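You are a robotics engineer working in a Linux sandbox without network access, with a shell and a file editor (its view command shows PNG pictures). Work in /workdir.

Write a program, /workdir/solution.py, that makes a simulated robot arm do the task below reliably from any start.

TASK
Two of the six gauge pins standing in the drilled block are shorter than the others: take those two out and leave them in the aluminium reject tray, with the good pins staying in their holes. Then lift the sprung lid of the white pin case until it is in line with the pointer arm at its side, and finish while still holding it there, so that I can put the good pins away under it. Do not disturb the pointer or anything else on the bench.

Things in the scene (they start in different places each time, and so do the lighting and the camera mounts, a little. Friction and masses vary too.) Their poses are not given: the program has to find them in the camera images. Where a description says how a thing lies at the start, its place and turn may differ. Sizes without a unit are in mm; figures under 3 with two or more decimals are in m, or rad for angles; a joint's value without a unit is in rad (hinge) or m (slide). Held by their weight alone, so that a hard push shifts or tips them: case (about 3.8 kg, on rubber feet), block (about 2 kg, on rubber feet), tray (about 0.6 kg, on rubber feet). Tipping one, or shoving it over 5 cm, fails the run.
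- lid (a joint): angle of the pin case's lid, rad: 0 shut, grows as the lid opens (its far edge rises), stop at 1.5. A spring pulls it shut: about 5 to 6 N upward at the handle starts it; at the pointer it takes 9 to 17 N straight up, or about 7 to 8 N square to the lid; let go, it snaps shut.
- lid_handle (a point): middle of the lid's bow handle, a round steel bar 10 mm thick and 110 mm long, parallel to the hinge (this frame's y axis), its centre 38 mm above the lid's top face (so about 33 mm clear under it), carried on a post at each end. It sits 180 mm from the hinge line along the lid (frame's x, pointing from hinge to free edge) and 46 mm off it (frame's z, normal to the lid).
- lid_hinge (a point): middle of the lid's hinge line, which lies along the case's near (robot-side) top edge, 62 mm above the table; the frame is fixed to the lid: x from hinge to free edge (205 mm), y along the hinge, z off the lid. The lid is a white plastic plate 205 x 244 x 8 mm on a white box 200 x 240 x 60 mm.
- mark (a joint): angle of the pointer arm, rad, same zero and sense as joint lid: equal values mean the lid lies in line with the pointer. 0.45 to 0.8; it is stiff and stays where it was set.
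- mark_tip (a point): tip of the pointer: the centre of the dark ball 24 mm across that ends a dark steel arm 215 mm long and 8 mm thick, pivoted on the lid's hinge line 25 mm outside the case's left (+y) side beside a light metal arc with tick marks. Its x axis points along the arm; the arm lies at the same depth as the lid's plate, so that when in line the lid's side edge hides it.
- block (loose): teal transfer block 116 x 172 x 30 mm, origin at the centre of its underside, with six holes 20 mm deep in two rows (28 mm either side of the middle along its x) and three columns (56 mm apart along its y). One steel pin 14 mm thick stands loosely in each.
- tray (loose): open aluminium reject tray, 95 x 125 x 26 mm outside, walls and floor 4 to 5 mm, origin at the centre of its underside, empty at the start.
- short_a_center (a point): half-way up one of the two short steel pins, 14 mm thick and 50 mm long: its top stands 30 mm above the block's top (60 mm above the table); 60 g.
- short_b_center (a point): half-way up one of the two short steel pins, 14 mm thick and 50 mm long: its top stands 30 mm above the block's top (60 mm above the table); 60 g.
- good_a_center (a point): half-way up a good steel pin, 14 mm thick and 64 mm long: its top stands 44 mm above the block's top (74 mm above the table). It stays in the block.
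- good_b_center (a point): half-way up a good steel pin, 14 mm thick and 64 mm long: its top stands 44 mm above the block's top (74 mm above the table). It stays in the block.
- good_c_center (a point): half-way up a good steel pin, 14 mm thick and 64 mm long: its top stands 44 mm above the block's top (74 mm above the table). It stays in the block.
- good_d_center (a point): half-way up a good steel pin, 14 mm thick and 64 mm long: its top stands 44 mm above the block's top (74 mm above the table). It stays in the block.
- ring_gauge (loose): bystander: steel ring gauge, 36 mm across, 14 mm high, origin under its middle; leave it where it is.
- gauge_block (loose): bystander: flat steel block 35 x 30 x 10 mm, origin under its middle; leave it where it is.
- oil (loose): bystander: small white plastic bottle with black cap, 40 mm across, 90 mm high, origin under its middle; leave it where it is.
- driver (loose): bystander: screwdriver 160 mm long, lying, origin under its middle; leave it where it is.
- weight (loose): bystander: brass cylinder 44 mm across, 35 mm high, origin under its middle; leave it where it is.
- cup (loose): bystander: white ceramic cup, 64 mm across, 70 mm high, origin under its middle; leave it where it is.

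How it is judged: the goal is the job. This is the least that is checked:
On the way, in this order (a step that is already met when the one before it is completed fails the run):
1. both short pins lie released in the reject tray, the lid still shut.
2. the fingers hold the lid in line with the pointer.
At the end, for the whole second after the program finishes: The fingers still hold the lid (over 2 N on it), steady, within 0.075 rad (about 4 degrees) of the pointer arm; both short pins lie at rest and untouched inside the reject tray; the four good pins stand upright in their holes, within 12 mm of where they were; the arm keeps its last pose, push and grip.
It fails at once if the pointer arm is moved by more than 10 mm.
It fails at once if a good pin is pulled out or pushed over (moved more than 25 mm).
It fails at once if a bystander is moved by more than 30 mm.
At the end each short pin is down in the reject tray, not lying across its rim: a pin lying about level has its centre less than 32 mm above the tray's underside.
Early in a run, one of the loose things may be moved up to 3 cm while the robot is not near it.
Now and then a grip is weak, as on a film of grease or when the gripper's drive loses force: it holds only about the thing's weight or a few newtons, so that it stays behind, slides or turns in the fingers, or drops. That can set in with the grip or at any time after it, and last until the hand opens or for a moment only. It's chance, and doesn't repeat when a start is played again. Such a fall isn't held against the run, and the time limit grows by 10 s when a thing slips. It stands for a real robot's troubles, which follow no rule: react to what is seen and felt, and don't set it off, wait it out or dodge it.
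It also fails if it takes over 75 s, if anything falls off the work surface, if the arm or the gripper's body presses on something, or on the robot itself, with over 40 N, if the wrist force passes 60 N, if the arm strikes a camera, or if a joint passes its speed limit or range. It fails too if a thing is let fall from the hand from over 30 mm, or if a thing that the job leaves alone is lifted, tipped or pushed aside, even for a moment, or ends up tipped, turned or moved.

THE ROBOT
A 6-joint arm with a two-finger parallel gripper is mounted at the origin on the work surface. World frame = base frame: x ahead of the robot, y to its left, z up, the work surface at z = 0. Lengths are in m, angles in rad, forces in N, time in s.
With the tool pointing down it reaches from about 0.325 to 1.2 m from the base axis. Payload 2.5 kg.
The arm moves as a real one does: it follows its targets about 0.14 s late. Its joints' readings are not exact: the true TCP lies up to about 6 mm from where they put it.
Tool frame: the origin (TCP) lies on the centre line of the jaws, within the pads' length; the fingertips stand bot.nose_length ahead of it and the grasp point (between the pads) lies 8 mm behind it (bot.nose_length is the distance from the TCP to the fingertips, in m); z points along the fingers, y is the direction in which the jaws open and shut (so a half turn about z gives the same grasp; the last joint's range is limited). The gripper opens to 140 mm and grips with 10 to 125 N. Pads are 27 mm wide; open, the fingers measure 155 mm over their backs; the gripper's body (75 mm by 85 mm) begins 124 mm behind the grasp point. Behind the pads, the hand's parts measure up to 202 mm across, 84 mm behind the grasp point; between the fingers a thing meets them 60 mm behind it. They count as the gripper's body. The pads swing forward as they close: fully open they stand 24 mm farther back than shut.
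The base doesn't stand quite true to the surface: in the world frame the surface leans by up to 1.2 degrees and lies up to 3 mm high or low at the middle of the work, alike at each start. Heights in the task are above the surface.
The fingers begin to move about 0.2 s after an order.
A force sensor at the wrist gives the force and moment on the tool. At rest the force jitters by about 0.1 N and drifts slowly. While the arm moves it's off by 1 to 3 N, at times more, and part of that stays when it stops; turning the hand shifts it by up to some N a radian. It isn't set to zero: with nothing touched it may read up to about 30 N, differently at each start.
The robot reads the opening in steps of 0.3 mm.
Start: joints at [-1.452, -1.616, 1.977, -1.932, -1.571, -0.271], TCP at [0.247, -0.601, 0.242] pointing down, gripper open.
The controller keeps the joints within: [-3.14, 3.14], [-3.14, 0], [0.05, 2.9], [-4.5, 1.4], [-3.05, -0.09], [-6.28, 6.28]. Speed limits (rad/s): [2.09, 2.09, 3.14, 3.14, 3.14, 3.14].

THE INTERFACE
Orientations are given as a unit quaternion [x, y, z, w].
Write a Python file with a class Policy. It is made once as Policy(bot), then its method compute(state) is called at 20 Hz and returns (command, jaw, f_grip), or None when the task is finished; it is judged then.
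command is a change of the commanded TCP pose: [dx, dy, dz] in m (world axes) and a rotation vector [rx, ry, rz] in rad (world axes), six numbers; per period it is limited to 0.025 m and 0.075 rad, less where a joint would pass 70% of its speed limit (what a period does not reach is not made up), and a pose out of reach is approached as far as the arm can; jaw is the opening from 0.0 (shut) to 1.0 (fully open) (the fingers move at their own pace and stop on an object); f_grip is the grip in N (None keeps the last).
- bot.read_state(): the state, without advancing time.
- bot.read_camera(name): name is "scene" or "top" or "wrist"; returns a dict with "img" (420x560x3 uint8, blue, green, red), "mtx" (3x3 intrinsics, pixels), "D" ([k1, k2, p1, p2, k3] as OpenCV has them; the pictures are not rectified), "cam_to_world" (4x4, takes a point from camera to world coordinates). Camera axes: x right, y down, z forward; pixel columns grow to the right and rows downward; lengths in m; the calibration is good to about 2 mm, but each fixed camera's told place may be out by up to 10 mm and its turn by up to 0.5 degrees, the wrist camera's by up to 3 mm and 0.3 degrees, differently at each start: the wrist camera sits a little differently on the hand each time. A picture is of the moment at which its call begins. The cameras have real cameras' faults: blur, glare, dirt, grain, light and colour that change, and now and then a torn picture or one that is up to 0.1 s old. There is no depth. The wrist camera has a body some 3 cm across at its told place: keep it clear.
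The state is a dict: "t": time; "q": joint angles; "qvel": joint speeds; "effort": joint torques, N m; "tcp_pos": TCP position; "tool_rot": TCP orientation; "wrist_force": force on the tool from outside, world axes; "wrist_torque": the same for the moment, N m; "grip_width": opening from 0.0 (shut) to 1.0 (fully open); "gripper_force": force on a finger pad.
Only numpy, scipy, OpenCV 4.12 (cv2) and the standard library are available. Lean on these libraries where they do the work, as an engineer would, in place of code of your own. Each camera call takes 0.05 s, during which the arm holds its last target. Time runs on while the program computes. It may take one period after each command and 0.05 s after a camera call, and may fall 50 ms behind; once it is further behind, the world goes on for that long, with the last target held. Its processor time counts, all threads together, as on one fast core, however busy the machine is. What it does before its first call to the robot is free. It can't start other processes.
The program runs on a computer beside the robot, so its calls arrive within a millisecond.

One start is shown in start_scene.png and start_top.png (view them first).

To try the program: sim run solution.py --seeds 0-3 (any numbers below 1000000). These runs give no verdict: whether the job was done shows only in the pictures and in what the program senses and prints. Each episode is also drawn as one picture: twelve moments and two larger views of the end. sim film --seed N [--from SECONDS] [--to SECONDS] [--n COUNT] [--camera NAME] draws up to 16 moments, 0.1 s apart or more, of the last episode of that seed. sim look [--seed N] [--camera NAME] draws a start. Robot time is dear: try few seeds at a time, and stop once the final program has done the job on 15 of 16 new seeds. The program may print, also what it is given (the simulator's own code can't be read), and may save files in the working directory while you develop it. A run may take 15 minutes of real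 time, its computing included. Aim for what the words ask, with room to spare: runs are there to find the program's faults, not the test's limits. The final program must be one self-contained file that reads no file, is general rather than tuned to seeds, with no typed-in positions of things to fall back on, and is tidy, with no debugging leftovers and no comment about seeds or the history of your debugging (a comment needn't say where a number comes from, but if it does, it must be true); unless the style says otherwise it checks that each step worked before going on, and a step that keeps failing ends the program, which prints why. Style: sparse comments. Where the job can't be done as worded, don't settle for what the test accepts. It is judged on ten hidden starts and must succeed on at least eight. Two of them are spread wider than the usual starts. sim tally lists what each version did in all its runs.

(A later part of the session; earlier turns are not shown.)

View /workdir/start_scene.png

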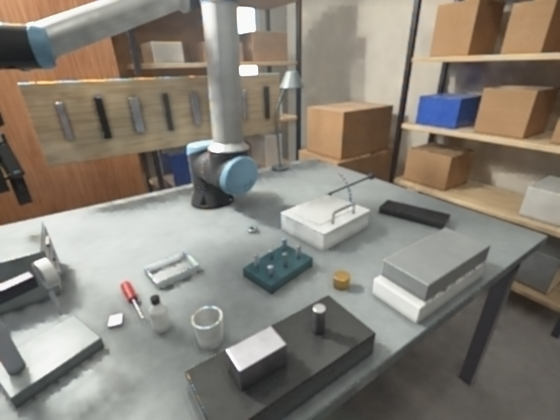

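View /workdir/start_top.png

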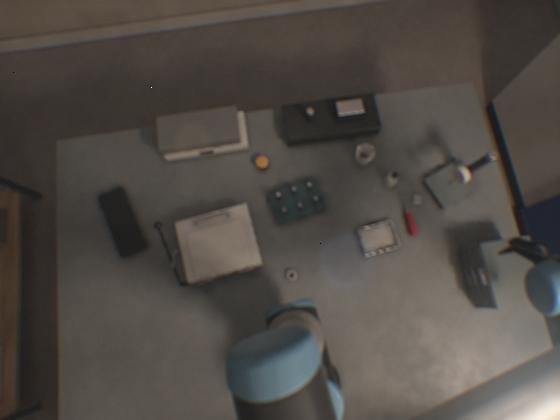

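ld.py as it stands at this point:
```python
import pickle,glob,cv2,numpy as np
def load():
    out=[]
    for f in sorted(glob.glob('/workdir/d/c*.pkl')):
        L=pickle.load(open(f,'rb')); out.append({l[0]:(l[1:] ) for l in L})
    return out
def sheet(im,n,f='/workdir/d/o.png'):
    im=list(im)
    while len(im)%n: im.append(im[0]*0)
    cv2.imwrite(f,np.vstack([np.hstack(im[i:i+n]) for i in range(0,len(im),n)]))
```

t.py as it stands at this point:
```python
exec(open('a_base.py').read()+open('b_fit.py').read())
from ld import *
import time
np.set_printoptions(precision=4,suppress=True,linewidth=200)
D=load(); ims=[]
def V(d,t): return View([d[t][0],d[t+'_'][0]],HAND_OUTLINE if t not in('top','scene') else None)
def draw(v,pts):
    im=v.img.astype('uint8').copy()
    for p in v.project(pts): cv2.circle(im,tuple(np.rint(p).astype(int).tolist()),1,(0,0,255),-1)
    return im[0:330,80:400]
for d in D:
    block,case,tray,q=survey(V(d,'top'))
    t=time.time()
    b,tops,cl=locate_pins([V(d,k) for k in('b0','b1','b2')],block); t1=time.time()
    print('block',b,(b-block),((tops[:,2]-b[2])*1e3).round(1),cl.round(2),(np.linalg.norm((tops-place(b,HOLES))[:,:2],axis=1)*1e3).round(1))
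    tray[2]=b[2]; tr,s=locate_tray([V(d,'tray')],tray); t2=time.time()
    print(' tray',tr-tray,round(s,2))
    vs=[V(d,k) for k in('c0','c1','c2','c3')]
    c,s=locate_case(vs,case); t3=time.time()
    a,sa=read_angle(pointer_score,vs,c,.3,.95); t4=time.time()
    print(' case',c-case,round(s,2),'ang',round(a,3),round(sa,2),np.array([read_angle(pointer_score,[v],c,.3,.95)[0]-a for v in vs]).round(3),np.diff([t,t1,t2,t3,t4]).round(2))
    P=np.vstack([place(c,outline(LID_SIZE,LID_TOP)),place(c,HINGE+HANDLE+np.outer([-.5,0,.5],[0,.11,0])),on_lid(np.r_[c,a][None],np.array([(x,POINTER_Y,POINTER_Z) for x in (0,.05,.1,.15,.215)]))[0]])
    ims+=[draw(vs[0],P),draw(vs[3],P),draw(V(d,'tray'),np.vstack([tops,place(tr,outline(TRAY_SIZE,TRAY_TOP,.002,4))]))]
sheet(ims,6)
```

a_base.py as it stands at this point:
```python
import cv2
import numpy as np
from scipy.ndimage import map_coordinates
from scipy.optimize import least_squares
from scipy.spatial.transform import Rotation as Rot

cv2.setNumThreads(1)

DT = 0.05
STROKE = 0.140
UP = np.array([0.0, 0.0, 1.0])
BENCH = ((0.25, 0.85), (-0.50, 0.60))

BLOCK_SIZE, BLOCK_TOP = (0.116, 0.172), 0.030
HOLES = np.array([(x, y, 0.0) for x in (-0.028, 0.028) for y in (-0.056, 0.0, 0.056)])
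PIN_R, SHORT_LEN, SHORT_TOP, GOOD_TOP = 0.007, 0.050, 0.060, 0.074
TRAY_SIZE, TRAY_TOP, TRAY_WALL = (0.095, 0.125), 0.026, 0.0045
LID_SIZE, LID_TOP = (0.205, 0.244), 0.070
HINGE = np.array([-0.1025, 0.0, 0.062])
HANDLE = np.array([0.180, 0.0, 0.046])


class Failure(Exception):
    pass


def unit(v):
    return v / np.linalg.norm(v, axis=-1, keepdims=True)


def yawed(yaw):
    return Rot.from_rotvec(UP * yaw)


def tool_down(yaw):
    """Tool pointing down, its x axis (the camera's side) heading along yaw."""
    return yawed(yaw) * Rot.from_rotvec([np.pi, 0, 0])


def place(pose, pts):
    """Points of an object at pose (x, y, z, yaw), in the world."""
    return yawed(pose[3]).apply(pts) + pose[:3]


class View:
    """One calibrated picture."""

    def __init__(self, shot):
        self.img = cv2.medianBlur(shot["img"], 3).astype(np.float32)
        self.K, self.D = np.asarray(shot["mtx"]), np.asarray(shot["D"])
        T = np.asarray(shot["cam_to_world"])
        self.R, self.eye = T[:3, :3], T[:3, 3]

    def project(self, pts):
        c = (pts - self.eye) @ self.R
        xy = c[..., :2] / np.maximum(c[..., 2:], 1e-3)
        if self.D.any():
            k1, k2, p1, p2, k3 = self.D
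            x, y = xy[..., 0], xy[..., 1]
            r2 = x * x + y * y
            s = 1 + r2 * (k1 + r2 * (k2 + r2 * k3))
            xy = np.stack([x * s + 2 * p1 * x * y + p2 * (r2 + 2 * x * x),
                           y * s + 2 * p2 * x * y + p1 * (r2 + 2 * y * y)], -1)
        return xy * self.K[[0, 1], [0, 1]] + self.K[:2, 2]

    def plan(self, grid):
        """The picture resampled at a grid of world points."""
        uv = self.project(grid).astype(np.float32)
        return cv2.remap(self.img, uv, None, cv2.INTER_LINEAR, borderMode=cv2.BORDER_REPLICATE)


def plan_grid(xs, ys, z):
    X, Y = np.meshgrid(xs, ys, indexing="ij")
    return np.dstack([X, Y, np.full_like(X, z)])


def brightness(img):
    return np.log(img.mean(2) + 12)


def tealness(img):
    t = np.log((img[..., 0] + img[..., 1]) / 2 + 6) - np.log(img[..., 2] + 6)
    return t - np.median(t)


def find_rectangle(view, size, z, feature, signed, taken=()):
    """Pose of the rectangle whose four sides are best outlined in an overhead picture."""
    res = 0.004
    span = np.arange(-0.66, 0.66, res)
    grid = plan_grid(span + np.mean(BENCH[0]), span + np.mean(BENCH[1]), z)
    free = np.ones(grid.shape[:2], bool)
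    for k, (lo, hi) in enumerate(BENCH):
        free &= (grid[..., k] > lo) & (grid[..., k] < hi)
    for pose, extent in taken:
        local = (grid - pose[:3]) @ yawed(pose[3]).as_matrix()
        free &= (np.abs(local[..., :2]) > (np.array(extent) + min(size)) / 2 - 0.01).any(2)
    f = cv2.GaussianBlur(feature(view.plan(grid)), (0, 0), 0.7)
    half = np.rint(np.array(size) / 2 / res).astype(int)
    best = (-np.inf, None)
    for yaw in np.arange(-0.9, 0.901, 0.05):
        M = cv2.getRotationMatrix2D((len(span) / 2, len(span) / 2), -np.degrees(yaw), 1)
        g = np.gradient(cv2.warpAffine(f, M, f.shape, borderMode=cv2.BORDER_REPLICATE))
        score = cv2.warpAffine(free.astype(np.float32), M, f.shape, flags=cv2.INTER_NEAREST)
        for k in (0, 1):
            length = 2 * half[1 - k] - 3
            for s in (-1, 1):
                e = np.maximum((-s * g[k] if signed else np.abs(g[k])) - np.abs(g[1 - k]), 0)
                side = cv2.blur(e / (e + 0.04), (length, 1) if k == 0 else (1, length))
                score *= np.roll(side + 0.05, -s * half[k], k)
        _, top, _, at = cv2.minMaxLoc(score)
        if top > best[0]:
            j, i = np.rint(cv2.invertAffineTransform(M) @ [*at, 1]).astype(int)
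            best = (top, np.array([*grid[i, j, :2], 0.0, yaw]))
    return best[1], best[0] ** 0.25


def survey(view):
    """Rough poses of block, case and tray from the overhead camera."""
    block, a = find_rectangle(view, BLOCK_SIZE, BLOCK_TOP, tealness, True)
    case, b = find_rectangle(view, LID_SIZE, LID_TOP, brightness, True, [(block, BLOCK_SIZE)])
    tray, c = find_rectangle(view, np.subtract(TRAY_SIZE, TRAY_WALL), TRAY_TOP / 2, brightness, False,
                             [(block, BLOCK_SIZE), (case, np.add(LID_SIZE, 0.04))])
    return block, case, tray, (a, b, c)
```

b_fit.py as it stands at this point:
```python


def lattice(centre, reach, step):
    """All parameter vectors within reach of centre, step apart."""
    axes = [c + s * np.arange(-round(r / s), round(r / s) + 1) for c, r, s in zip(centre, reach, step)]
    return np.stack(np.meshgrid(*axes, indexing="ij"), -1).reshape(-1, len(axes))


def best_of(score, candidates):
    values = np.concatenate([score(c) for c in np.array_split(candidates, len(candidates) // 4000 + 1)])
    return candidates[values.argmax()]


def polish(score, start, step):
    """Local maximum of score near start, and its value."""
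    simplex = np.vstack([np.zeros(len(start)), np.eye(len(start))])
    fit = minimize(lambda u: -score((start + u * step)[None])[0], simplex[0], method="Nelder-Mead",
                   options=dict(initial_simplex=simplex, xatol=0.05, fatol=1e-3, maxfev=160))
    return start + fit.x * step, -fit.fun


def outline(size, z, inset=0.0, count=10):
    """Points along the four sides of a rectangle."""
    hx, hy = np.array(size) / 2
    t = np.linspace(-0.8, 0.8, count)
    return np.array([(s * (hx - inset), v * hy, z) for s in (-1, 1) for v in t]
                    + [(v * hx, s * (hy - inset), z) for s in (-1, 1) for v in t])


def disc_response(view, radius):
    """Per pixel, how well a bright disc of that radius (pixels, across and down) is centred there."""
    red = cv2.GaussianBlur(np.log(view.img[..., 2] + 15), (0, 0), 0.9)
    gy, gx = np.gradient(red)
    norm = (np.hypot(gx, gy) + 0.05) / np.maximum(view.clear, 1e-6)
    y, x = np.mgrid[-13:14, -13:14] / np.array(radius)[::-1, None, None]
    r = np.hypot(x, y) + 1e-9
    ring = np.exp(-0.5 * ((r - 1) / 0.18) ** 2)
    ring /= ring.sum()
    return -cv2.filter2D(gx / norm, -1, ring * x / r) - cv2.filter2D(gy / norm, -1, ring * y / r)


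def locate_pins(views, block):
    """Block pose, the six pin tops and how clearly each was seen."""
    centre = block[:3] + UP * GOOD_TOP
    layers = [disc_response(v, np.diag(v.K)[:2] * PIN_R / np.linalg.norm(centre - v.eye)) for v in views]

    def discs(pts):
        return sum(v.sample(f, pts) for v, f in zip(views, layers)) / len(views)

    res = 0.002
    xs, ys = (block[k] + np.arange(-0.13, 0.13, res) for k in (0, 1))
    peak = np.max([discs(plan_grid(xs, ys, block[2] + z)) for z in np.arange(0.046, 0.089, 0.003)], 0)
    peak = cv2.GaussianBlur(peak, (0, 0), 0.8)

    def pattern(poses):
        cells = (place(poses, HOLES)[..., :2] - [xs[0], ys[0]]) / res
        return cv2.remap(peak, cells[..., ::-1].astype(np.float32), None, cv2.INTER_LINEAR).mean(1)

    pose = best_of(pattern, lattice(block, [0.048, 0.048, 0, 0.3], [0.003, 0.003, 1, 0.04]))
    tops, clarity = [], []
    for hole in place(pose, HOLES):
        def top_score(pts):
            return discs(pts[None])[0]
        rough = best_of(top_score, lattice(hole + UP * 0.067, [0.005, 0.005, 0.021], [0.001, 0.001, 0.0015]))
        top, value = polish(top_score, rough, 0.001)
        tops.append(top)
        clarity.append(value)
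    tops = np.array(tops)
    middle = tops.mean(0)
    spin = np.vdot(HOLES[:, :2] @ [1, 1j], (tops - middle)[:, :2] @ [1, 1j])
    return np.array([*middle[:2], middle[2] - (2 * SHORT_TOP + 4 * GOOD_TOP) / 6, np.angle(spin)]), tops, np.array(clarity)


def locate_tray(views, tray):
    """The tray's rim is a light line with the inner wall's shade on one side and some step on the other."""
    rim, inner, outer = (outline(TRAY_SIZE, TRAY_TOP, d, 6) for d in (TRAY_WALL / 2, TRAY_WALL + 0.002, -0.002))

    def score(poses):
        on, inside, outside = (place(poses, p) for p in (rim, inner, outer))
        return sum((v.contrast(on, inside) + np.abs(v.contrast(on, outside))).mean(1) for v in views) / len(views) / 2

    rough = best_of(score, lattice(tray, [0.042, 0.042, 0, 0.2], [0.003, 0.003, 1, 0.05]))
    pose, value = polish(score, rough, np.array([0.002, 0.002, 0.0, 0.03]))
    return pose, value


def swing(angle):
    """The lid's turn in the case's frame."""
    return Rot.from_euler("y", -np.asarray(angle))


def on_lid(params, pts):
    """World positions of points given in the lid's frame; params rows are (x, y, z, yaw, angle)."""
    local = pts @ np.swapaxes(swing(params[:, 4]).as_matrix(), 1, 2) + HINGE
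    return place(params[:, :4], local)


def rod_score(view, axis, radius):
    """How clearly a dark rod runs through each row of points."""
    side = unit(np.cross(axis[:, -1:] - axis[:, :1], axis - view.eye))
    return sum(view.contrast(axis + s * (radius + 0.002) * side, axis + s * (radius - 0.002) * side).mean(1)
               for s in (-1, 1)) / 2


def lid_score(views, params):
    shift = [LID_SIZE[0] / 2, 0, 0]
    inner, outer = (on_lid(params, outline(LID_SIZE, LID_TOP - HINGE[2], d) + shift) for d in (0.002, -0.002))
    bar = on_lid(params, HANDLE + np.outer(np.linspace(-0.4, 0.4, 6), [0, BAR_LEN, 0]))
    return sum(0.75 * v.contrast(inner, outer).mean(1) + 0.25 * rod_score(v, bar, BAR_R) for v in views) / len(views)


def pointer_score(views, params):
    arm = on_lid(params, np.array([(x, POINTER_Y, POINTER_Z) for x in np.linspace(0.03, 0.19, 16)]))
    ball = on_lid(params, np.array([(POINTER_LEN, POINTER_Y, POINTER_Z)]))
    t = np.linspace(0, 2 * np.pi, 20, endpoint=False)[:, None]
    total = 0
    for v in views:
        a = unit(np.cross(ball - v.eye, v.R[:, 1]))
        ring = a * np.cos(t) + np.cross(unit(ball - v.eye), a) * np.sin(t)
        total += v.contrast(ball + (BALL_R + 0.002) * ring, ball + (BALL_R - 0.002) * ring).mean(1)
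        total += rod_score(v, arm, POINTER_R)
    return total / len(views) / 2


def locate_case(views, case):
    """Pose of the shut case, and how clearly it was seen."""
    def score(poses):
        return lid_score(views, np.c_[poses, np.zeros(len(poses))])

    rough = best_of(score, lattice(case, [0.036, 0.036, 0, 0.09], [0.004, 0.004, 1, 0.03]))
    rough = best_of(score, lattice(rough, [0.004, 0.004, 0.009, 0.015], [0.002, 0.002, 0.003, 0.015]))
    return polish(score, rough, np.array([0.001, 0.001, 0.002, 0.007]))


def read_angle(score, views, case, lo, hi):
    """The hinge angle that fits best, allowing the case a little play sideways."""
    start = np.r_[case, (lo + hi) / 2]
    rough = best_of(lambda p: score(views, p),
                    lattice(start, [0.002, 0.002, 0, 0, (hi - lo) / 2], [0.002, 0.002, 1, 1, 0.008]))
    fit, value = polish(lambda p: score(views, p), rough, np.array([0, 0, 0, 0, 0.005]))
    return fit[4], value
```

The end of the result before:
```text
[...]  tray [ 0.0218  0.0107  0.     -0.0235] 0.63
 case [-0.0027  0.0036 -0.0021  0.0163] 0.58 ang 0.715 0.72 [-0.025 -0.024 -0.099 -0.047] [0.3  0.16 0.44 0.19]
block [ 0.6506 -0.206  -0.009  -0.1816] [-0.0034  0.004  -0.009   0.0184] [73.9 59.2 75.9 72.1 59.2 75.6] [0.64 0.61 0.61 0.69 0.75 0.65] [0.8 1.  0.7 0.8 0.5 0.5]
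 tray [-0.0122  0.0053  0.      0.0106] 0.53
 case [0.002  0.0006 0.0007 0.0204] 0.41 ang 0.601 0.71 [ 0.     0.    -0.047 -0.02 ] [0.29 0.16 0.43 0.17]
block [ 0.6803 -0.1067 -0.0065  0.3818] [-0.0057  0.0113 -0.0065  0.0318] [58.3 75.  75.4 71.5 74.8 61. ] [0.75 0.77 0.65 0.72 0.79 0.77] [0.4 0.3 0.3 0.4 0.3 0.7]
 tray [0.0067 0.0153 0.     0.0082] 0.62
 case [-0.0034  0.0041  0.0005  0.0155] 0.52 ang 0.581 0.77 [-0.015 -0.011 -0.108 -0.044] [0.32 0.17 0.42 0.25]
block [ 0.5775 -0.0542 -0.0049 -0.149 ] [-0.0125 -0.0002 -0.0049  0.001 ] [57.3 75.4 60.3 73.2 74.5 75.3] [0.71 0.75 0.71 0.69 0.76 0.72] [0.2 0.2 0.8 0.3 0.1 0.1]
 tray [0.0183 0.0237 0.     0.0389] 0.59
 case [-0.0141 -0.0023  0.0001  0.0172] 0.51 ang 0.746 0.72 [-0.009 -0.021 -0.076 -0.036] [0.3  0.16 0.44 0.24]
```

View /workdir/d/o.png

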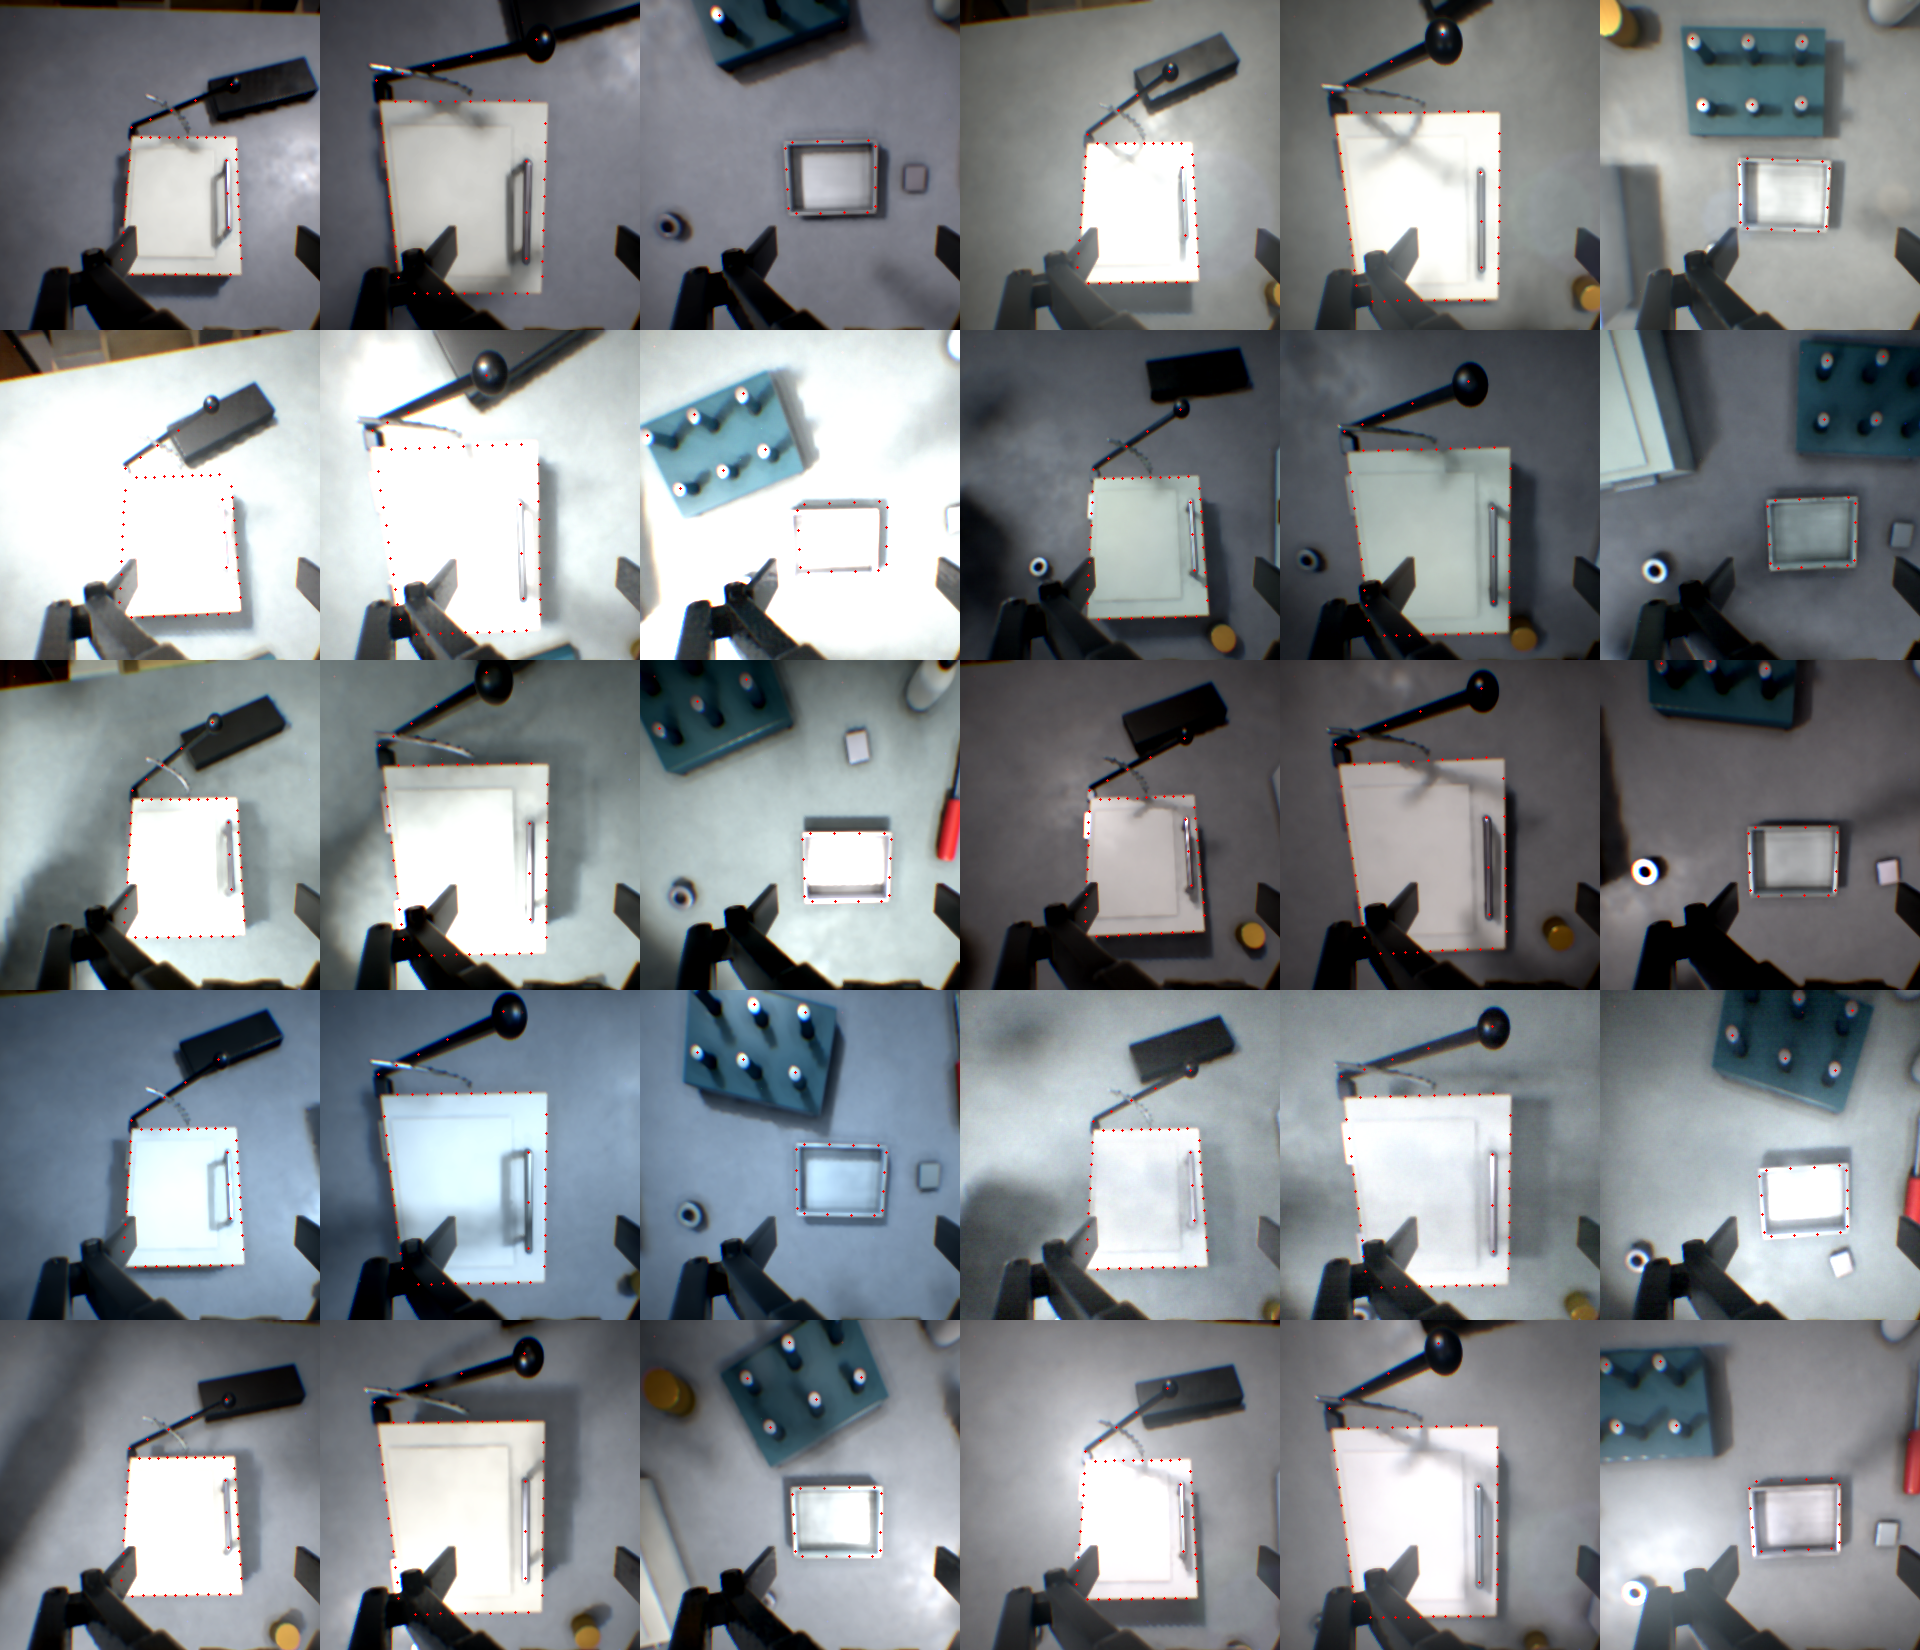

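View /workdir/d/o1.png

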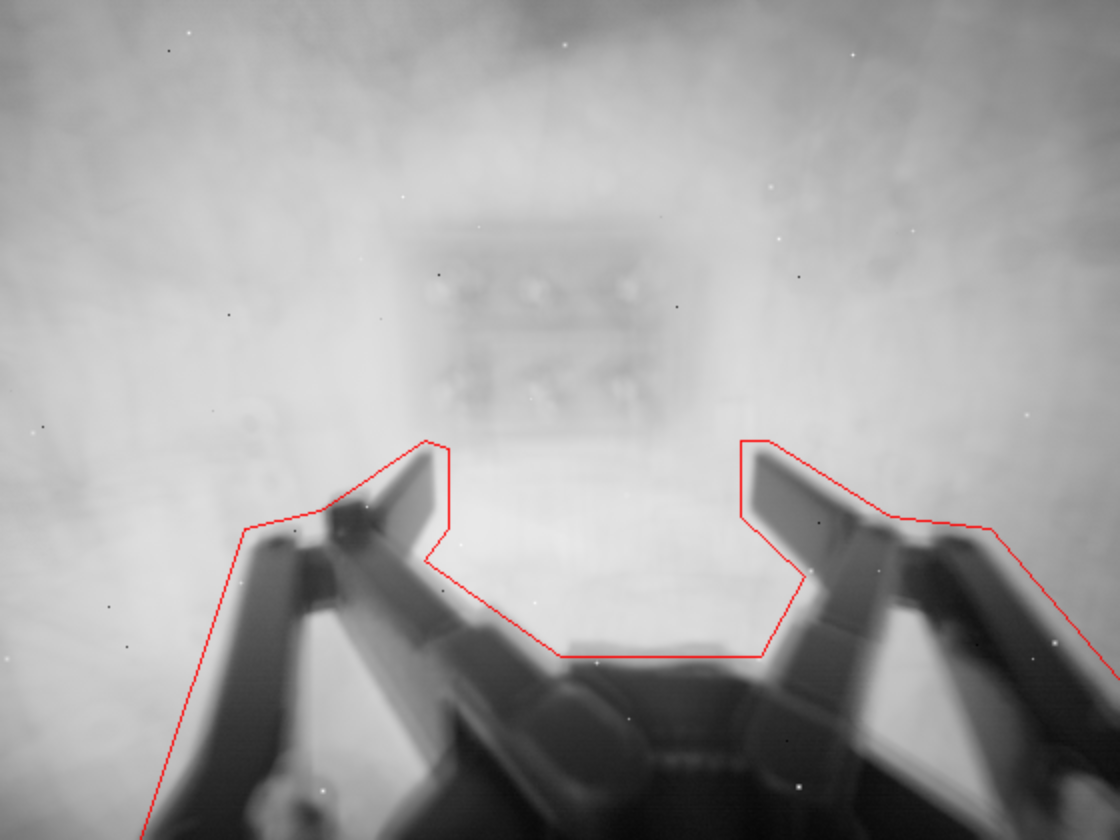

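```bash
cd /workdir; cat > t2.py <<'E'
exec(open('t.py').read().split('for d in D')[0])
def ball_score(views,P):
    ball=P[:,None]; t = np.linspace(0, 2 * np.pi, 20, endpoint=False)[:, None]; total=0
    for v in views:
        a = unit(np.cross(ball - v.eye, v.R[:, 1]))
        ring = a * np.cos(t) + np.cross(unit(ball - v.eye), a) * np.sin(t)
        total += v.contrast(ball + (BALL_R + 0.001) * ring, ball + (BALL_R - 0.001) * ring).mean(1)
    return total/len(views)
for d in D:
    block,case,tray,q=survey(V(d,'top'))
    vs=[V(d,k) for k in('c0','c1','c2','c3')]
    c,s=locate_case(vs,case)
    a,sa=read_angle(pointer_score,vs,c,.3,.95)
    b=on_lid(np.r_[c,a][None],np.array([(POINTER_LEN,POINTER_Y,POINTER_Z)]))[0,0]
    f=lambda P:ball_score(vs,P)
    b,s=polish(f,best_of(f,lattice(b,[.008]*3,[.001]*3)),.001)
    l=yawed(-c[3]).apply(b-c[:3])-HINGE
    # tilt fit
    def sc(P):
        out=[]
        for p in P:
            R=(yawed(p[3])*Rot.from_rotvec([p[4],p[5],0])).as_matrix()
            i,o=((outline(LID_SIZE,0,dd,20)@R.T+p[:3]+UP*.07)[None] for dd in(.001,-.001))
            out.append(sum(v.contrast(i,o).mean() for v in vs))
        return np.array(out)
    p=np.r_[c,0,0]
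    for k in range(3): p,_=polish(sc,p,np.array([.001,.001,.002,.005,.01,.01]))
    print(round(a,3),l,round(np.hypot(l[0],l[2]),4),round(np.arctan2(l[2],l[0]),3),round(s,2),p-np.r_[c,0,0])
E
python3 t2.py
```

```text
0.526 [0.1854 0.1407 0.114 ] 0.2177 0.551 0.72 [ 0.0009 -0.0009 -0.0001 -0.0087  0.0227  0.0144]
0.753 [0.155  0.1401 0.1522] 0.2173 0.776 0.66 [ 0.0004 -0.001   0.0006  0.0013  0.0182  0.0037]
0.721 [0.1612 0.1453 0.1477] 0.2187 0.742 0.71 [ 0.0004  0.002   0.0047 -0.0057 -0.0141  0.0493]
0.728 [0.1583 0.1419 0.1482] 0.2168 0.752 0.78 [ 0.0006 -0.0007  0.0016  0.0034  0.0266  0.0082]
0.792 [0.1509 0.1404 0.1577] 0.2183 0.808 0.62 [ 0.0004 -0.0007  0.0011 -0.0011  0.0191  0.0004]
0.591 [0.1762 0.1405 0.1297] 0.2188 0.634 0.71 [ 0.0003 -0.0013  0.0018 -0.0087  0.025   0.0106]
0.715 [0.1628 0.1418 0.1435] 0.217 0.722 0.69 [ 0.0011 -0.001   0.0012  0.0026  0.0261  0.0197]
0.601 [0.1753 0.1424 0.1276] 0.2168 0.629 0.68 [ 0.0002 -0.0005  0.0004 -0.0014  0.0105  0.0074]
0.581 [0.1804 0.1419 0.1225] 0.218 0.596 0.73 [ 0.001  -0.0006  0.0004 -0.0022  0.0181 -0.0028]
0.746 [0.1586 0.1402 0.1481] 0.217 0.751 0.62 [ 0.0004 -0.001   0.0002 -0.0018  0.0267  0.0042]
```

```bash
cd /workdir; python3 - <<'E'
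s=open('a_base.py').read()
a=s.index("# What the open hand"); b=s.index("class Failure")
s=s[:a]+'''# What the hand covers in the wrist picture, pixels: fully open, and nearly shut.
OPEN_HAND = np.array([(70, 420), (122, 264), (168, 244), (212, 220), (224, 224), (224, 264), (212, 280),
                      (280, 320), (380, 320), (402, 288), (370, 258), (370, 220), (384, 220), (445, 258),
                      (495, 264), (560, 340), (560, 420)])
NARROW_HAND = np.array([(105, 420), (115, 365), (232, 248), (254, 234), (266, 214), (324, 214), (346, 244),
                        (380, 248), (560, 360), (560, 420)])


'''+s[b:]
s=s.replace('''    """Points of an object at pose (x, y, z, yaw), in the world; a stack of poses gives a stack of results."""
    pts = np.asarray(pts)
    return pts @ np.swapaxes(Rot.from_euler("z", pose[..., 3]).as_matrix(), -1, -2) + (
        pose[:3] if pose.ndim == 1 else pose[:, None, :3])
''','''    """Points of an object at pose, in the world; a stack of poses gives a stack of results."""
    origin = pose[:3] if pose.ndim == 1 else pose[:, None, :3]
    return np.asarray(pts) @ np.swapaxes(attitude(pose).as_matrix(), -1, -2) + origin
''').replace('''def place(pose''','''def attitude(pose):
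    """A pose is (x, y, z, yaw, roll), roll being the bench's lean about the world's x axis."""
    return Rot.from_euler("zx", pose[..., 3:5])


def place(pose''')
s=s.replace("0.0, yaw]))","0.0, yaw, 0.0]))")
open('a_base.py','w').write(s)

s=open('b_fit.py').read()
s=s.replace('''    """All parameter vectors within reach of centre, step apart."""
    axes = [c + s * np.arange(-round(r / s), round(r / s) + 1) for c, r, s in zip(centre, reach, step)]
''','''    """All parameter vectors within reach of centre, step apart; parameters beyond len(reach) stay fixed."""
    axes = [c + s * np.arange(-round(r / s), round(r / s) + 1)
            for c, r, s in zip_longest(centre, reach, step, fillvalue=1e-9)]
''') if 0 else s
a=s.index("def lattice"); b=s.index("def outline")
s=s[:a]+'''def search(score, centre, *ranges):
    """Best parameters on a grid around centre; each range is (index, reach, step)."""
    axes = [[c] for c in centre]
    for i, reach, step in ranges:
        axes[i] = centre[i] + step * np.arange(-round(reach / step), round(reach / step) + 1)
    grid = np.stack(np.meshgrid(*axes, indexing="ij"), -1).reshape(-1, len(axes))
    return grid[np.concatenate([score(c) for c in np.array_split(grid, len(grid) // 4000 + 1)]).argmax()]


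def polish(score, start, steps):
    """Local maximum of score over the parameters whose step is not zero, and its value."""
    basis = np.diag(steps)[np.flatnonzero(steps)]
    simplex = np.vstack([np.zeros(len(basis)), np.eye(len(basis))])
    fit = minimize(lambda u: -score((start + u @ basis)[None])[0], simplex[0], method="Nelder-Mead",
                   options=dict(initial_simplex=simplex, xatol=0.05, fatol=1e-3, maxfev=160))
    return start + fit.x @ basis, -fit.fun


'''+s[b:]
a=s.index("def locate_pins"); b=s.index("def locate_tray")
s=s[:a]+'''def disc_finder(views, near):
    """A function that rates world points as centres of a pin's bright end face."""
    layers = [disc_response(v, np.diag(v.K)[:2] * PIN_R / np.linalg.norm(near - v.eye)) for v in views]
    return lambda pts: sum(v.sample(f, pts) for v, f in zip(views, layers)) / len(views)


def locate_pins(views, block):
    """Block pose, the six pin tops in the world, and how clearly each was seen."""
    discs = disc_finder(views, block[:3] + UP * GOOD_TOP)
    res = 0.002
    xs, ys = (block[k] + np.arange(-0.15, 0.15, res) for k in (0, 1))
    peak = np.max([discs(plan_grid(xs, ys, z)) for z in np.arange(0.040, 0.092, 0.003)], 0)
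    peak = cv2.GaussianBlur(peak, (0, 0), 0.8)

    def pattern(poses):
        cells = (place(poses, HOLES)[..., :2] - [xs[0], ys[0]]) / res
        return cv2.remap(peak, cells[..., ::-1].astype(np.float32), None, cv2.INTER_LINEAR).mean(1)

    def top_score(pts):
        return discs(pts[None])[0]

    fits = []
    for hole in place(search(pattern, block, (0, 0.054, 0.003), (1, 0.054, 0.003), (3, 0.32, 0.04)), HOLES):
        rough = search(top_score, np.r_[hole[:2], 0.067], (0, 0.005, 0.001), (1, 0.005, 0.001), (2, 0.027, 0.0015))
        fits.append(polish(top_score, rough, [0.001] * 3))
    tops, clarity = map(np.array, zip(*fits))
    middle = tops.mean(0)
    yaw = np.angle(np.vdot(HOLES[:, :2] @ [1, 1j], (tops - middle)[:, :2] @ [1, 1j]))
    return np.r_[middle - UP * (2 * SHORT_TOP + 4 * GOOD_TOP) / 6, yaw, 0.0], tops, clarity


def track_block(view, block, tops):
    """Block pose from one picture, given the pin tops in its frame, and how clearly each top shows."""
    discs = disc_finder([view], block[:3] + UP * GOOD_TOP)

    def score(poses):
        return discs(place(poses, tops)).mean(1)

    rough = search(score, block, (0, 0.036, 0.002), (1, 0.036, 0.002), (3, 0.18, 0.03))
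    pose, _ = polish(score, rough, [0.001, 0.001, 0, 0.01, 0])
    wobble = plan_grid(*[np.linspace(-0.002, 0.002, 5)] * 2, 0.0).reshape(-1, 3)
    return pose, discs(place(pose, tops)[:, None] + wobble).max(1)


'''+s[b:]
a=s.index("    rough = best_of(score, lattice(tray"); b=s.index("def swing")
s=s[:a]+'''    rough = search(score, tray, (0, 0.054, 0.003), (1, 0.054, 0.003), (3, 0.2, 0.05))
    return polish(score, rough, [0.002, 0.002, 0, 0.03, 0])


'''+s[b:]
s=s.replace("params rows are (x, y, z, yaw, angle)","each row of params is a case pose and an angle").replace("swing(params[:, 4])","swing(params[:, 5])").replace("place(params[:, :4], local)","place(params, local)")
a=s.index("def locate_case")
s=s[:a]+'''def locate_case(views, case, block):
    """Pose of the shut case, leaning as its height over the block's shows, and how clearly it was seen."""
    def score(poses):
        return lid_score(views, np.c_[poses, np.zeros(len(poses))])

    pose = search(score, case, (0, 0.040, 0.004), (1, 0.040, 0.004), (3, 0.09, 0.03))
    pose = search(score, pose, (0, 0.004, 0.002), (1, 0.004, 0.002), (2, 0.009, 0.003), (3, 0.015, 0.015))
    for _ in range(2):
        pose[4] = np.clip((pose[2] - block[2]) / (pose[1] - block[1]), -MAX_LEAN, MAX_LEAN)
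        pose, clarity = polish(score, pose, [0.001, 0.001, 0.002, 0.007, 0])
    return pose, clarity


def read_angle(rate, views, case, near, reach):
    """The hinge angle that rate() likes best, allowing the case a little play sideways, and its rating."""
    def score(params):
        return rate(views, params)

    rough = search(score, np.r_[case, near], (0, 0.001, 0.001), (1, 0.002, 0.002), (5, reach, 0.008))
    fit, clarity = polish(score, rough, [0, 0, 0, 0, 0, 0.005])
    return fit[5], clarity
'''
open('b_fit.py','w').write(s)
s=open('a_base.py').read()
s=s.replace("BENCH = ((0.25, 0.85), (-0.50, 0.60))\n","BENCH = ((0.25, 0.85), (-0.50, 0.60))\nMAX_LEAN = np.radians(1.2)\n")
open('a_base.py','w').write(s)
E
cat > t.py <<'E'
exec(open('a_base.py').read()+open('b_fit.py').read())
from ld import *
import time
np.set_printoptions(precision=4,suppress=True,linewidth=200)
D=load(); ims=[]
def V(d,t): return View([d[t][0],d[t+'_'][0]],None if t in('top','scene') else NARROW_HAND if t=='b3' else OPEN_HAND)
for d in D:
    block,case,tray,q=survey(V(d,'top'))
    b,tops,cl=locate_pins([V(d,k) for k in('b0','b1','b2')],block)
    loc=attitude(b).inv().apply(tops-b[:3])
    b2,cl2=track_block(V(d,'b0'),b,loc); b3,cl3=track_block(V(d,'b3'),b,loc)
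    print('block',b2-b,cl2.round(2),b3-b,cl3.round(2))
    vs=[V(d,k) for k in('c0','c1','c2','c3')]
    c,s=locate_case(vs,case,b)
    a,sa=read_angle(pointer_score,vs,c,.625,.3)
    print(' case',c,round(s,2),'ang',round(a,3),round(sa,2),np.array([read_angle(pointer_score,[v],c,.625,.3)[0]-a for v in vs]).round(3),np.array([read_angle(lid_score,[v],c,0,.2)[0] for v in vs]).round(3))
E
python3 t.py
```

```text
block [ 0.     -0.      0.     -0.0004  0.    ] [0.82 0.81 0.78 0.83 0.8  0.83] [ 0.0004 -0.001   0.      0.0036  0.    ] [0.47 0.12 0.76 0.82 0.79 0.81]
 case [0.4482 0.2837 0.0013 0.0527 0.0209] 0.57 ang 0.519 0.79 [-0.005 -0.004 -0.026 -0.004] [ 0.084  0.019 -0.01  -0.01 ]
block [ 0.0001 -0.      0.     -0.0003  0.    ] [0.79 0.72 0.7  0.76 0.74 0.78] [ 0.0002 -0.0003  0.     -0.0027  0.    ] [0.34 0.   0.65 0.77 0.73 0.7 ]
 case [ 0.4614  0.2459 -0.001  -0.1348  0.0117] 0.58 ang 0.752 0.72 [-0.007 -0.007 -0.002 -0.012] [ 0.012 -0.004  0.016 -0.007]
block [-0.     -0.0002  0.      0.0021  0.    ] [0.72 0.72 0.62 0.75 0.71 0.65] [ 0.0003 -0.0008  0.     -0.0011  0.    ] [0.49 0.   0.61 0.75 0.71 0.61]
 case [ 0.4688  0.3061 -0.0002 -0.1575  0.0107] 0.2 ang 0.704 0.76 [ 0.012  0.008 -0.026 -0.006] [ 0.249 -0.03  -0.004  0.024]
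block [0. 0. 0. 0. 0.] [0.81 0.82 0.8  0.8  0.78 0.82] [-0.0001 -0.0003  0.     -0.001   0.    ] [0.76 0.31 0.81 0.8  0.77 0.78]
 case [ 0.559   0.1336 -0.0024  0.1735  0.0207] 0.58 ang 0.721 0.83 [-0.006  0.001 -0.008  0.004] [ 0.002 -0.008 -0.004  0.003]
block [0. 0. 0. 0. 0.] [0.78 0.8  0.78 0.78 0.78 0.8 ] [ 0.0003 -0.0001  0.     -0.0001  0.    ] [0.76 0.46 0.75 0.77 0.74 0.77]
 case [ 0.4567  0.2652 -0.0007 -0.1344  0.0176] 0.5 ang 0.777 0.7 [ 0.005  0.002 -0.023 -0.02 ] [ 0.021 -0.057  0.006  0.009]
block [ 0.     -0.      0.      0.0006  0.    ] [0.79 0.77 0.78 0.84 0.82 0.81] [-0.0001 -0.0005  0.     -0.0062  0.    ] [0.72 0.26 0.73 0.82 0.81 0.78]
 case [ 0.5109  0.2167 -0.0017 -0.0568  0.0126] 0.65 ang 0.592 0.81 [-0.012  0.004 -0.03  -0.012] [-0.016 -0.005  0.01  -0.009]
block [-0.0001 -0.      0.      0.0013  0.    ] [0.81 0.8  0.78 0.81 0.79 0.81] [-0.0002 -0.0008  0.     -0.0053  0.    ] [0.66 0.01 0.75 0.82 0.79 0.81]
 case [ 0.4672  0.2063 -0.002  -0.0856  0.0161] 0.58 ang 0.704 0.75 [ 0.    -0.007 -0.05  -0.026] [0.057 0.012 0.    0.005]
block [-0.      0.      0.     -0.0008  0.    ] [0.74 0.64 0.73 0.78 0.76 0.73] [-0.     -0.0008  0.      0.0022  0.    ] [0.62 0.19 0.74 0.77 0.73 0.71]
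 case [ 0.5161  0.2113  0.0009 -0.0304  0.0209] 0.41 ang 0.6 0.73 [ 0.004 -0.001  0.004  0.01 ] [ 0.018 -0.037 -0.003  0.016]
block [0.0001 0.0001 0.     0.0013 0.    ] [0.78 0.79 0.77 0.81 0.81 0.82] [-0.0001 -0.0004  0.      0.0038  0.    ] [0.47 0.05 0.76 0.79 0.82 0.8 ]
 case [0.491  0.2349 0.0005 0.1167 0.0203] 0.52 ang 0.571 0.8 [-0.007 -0.003 -0.064 -0.006] [ 0.013 -0.045 -0.006  0.008]
block [-0.0001 -0.0002  0.     -0.0021  0.    ] [0.75 0.78 0.76 0.77 0.79 0.78] [-0.0001 -0.0005  0.      0.0024  0.    ] [0.55 0.   0.73 0.71 0.79 0.78]
 case [ 0.5361  0.2408 -0.0002  0.1159  0.016 ] 0.51 ang 0.737 0.75 [-0.003 -0.008 -0.036 -0.024] [ 0.151 -0.006  0.007 -0.008]
```

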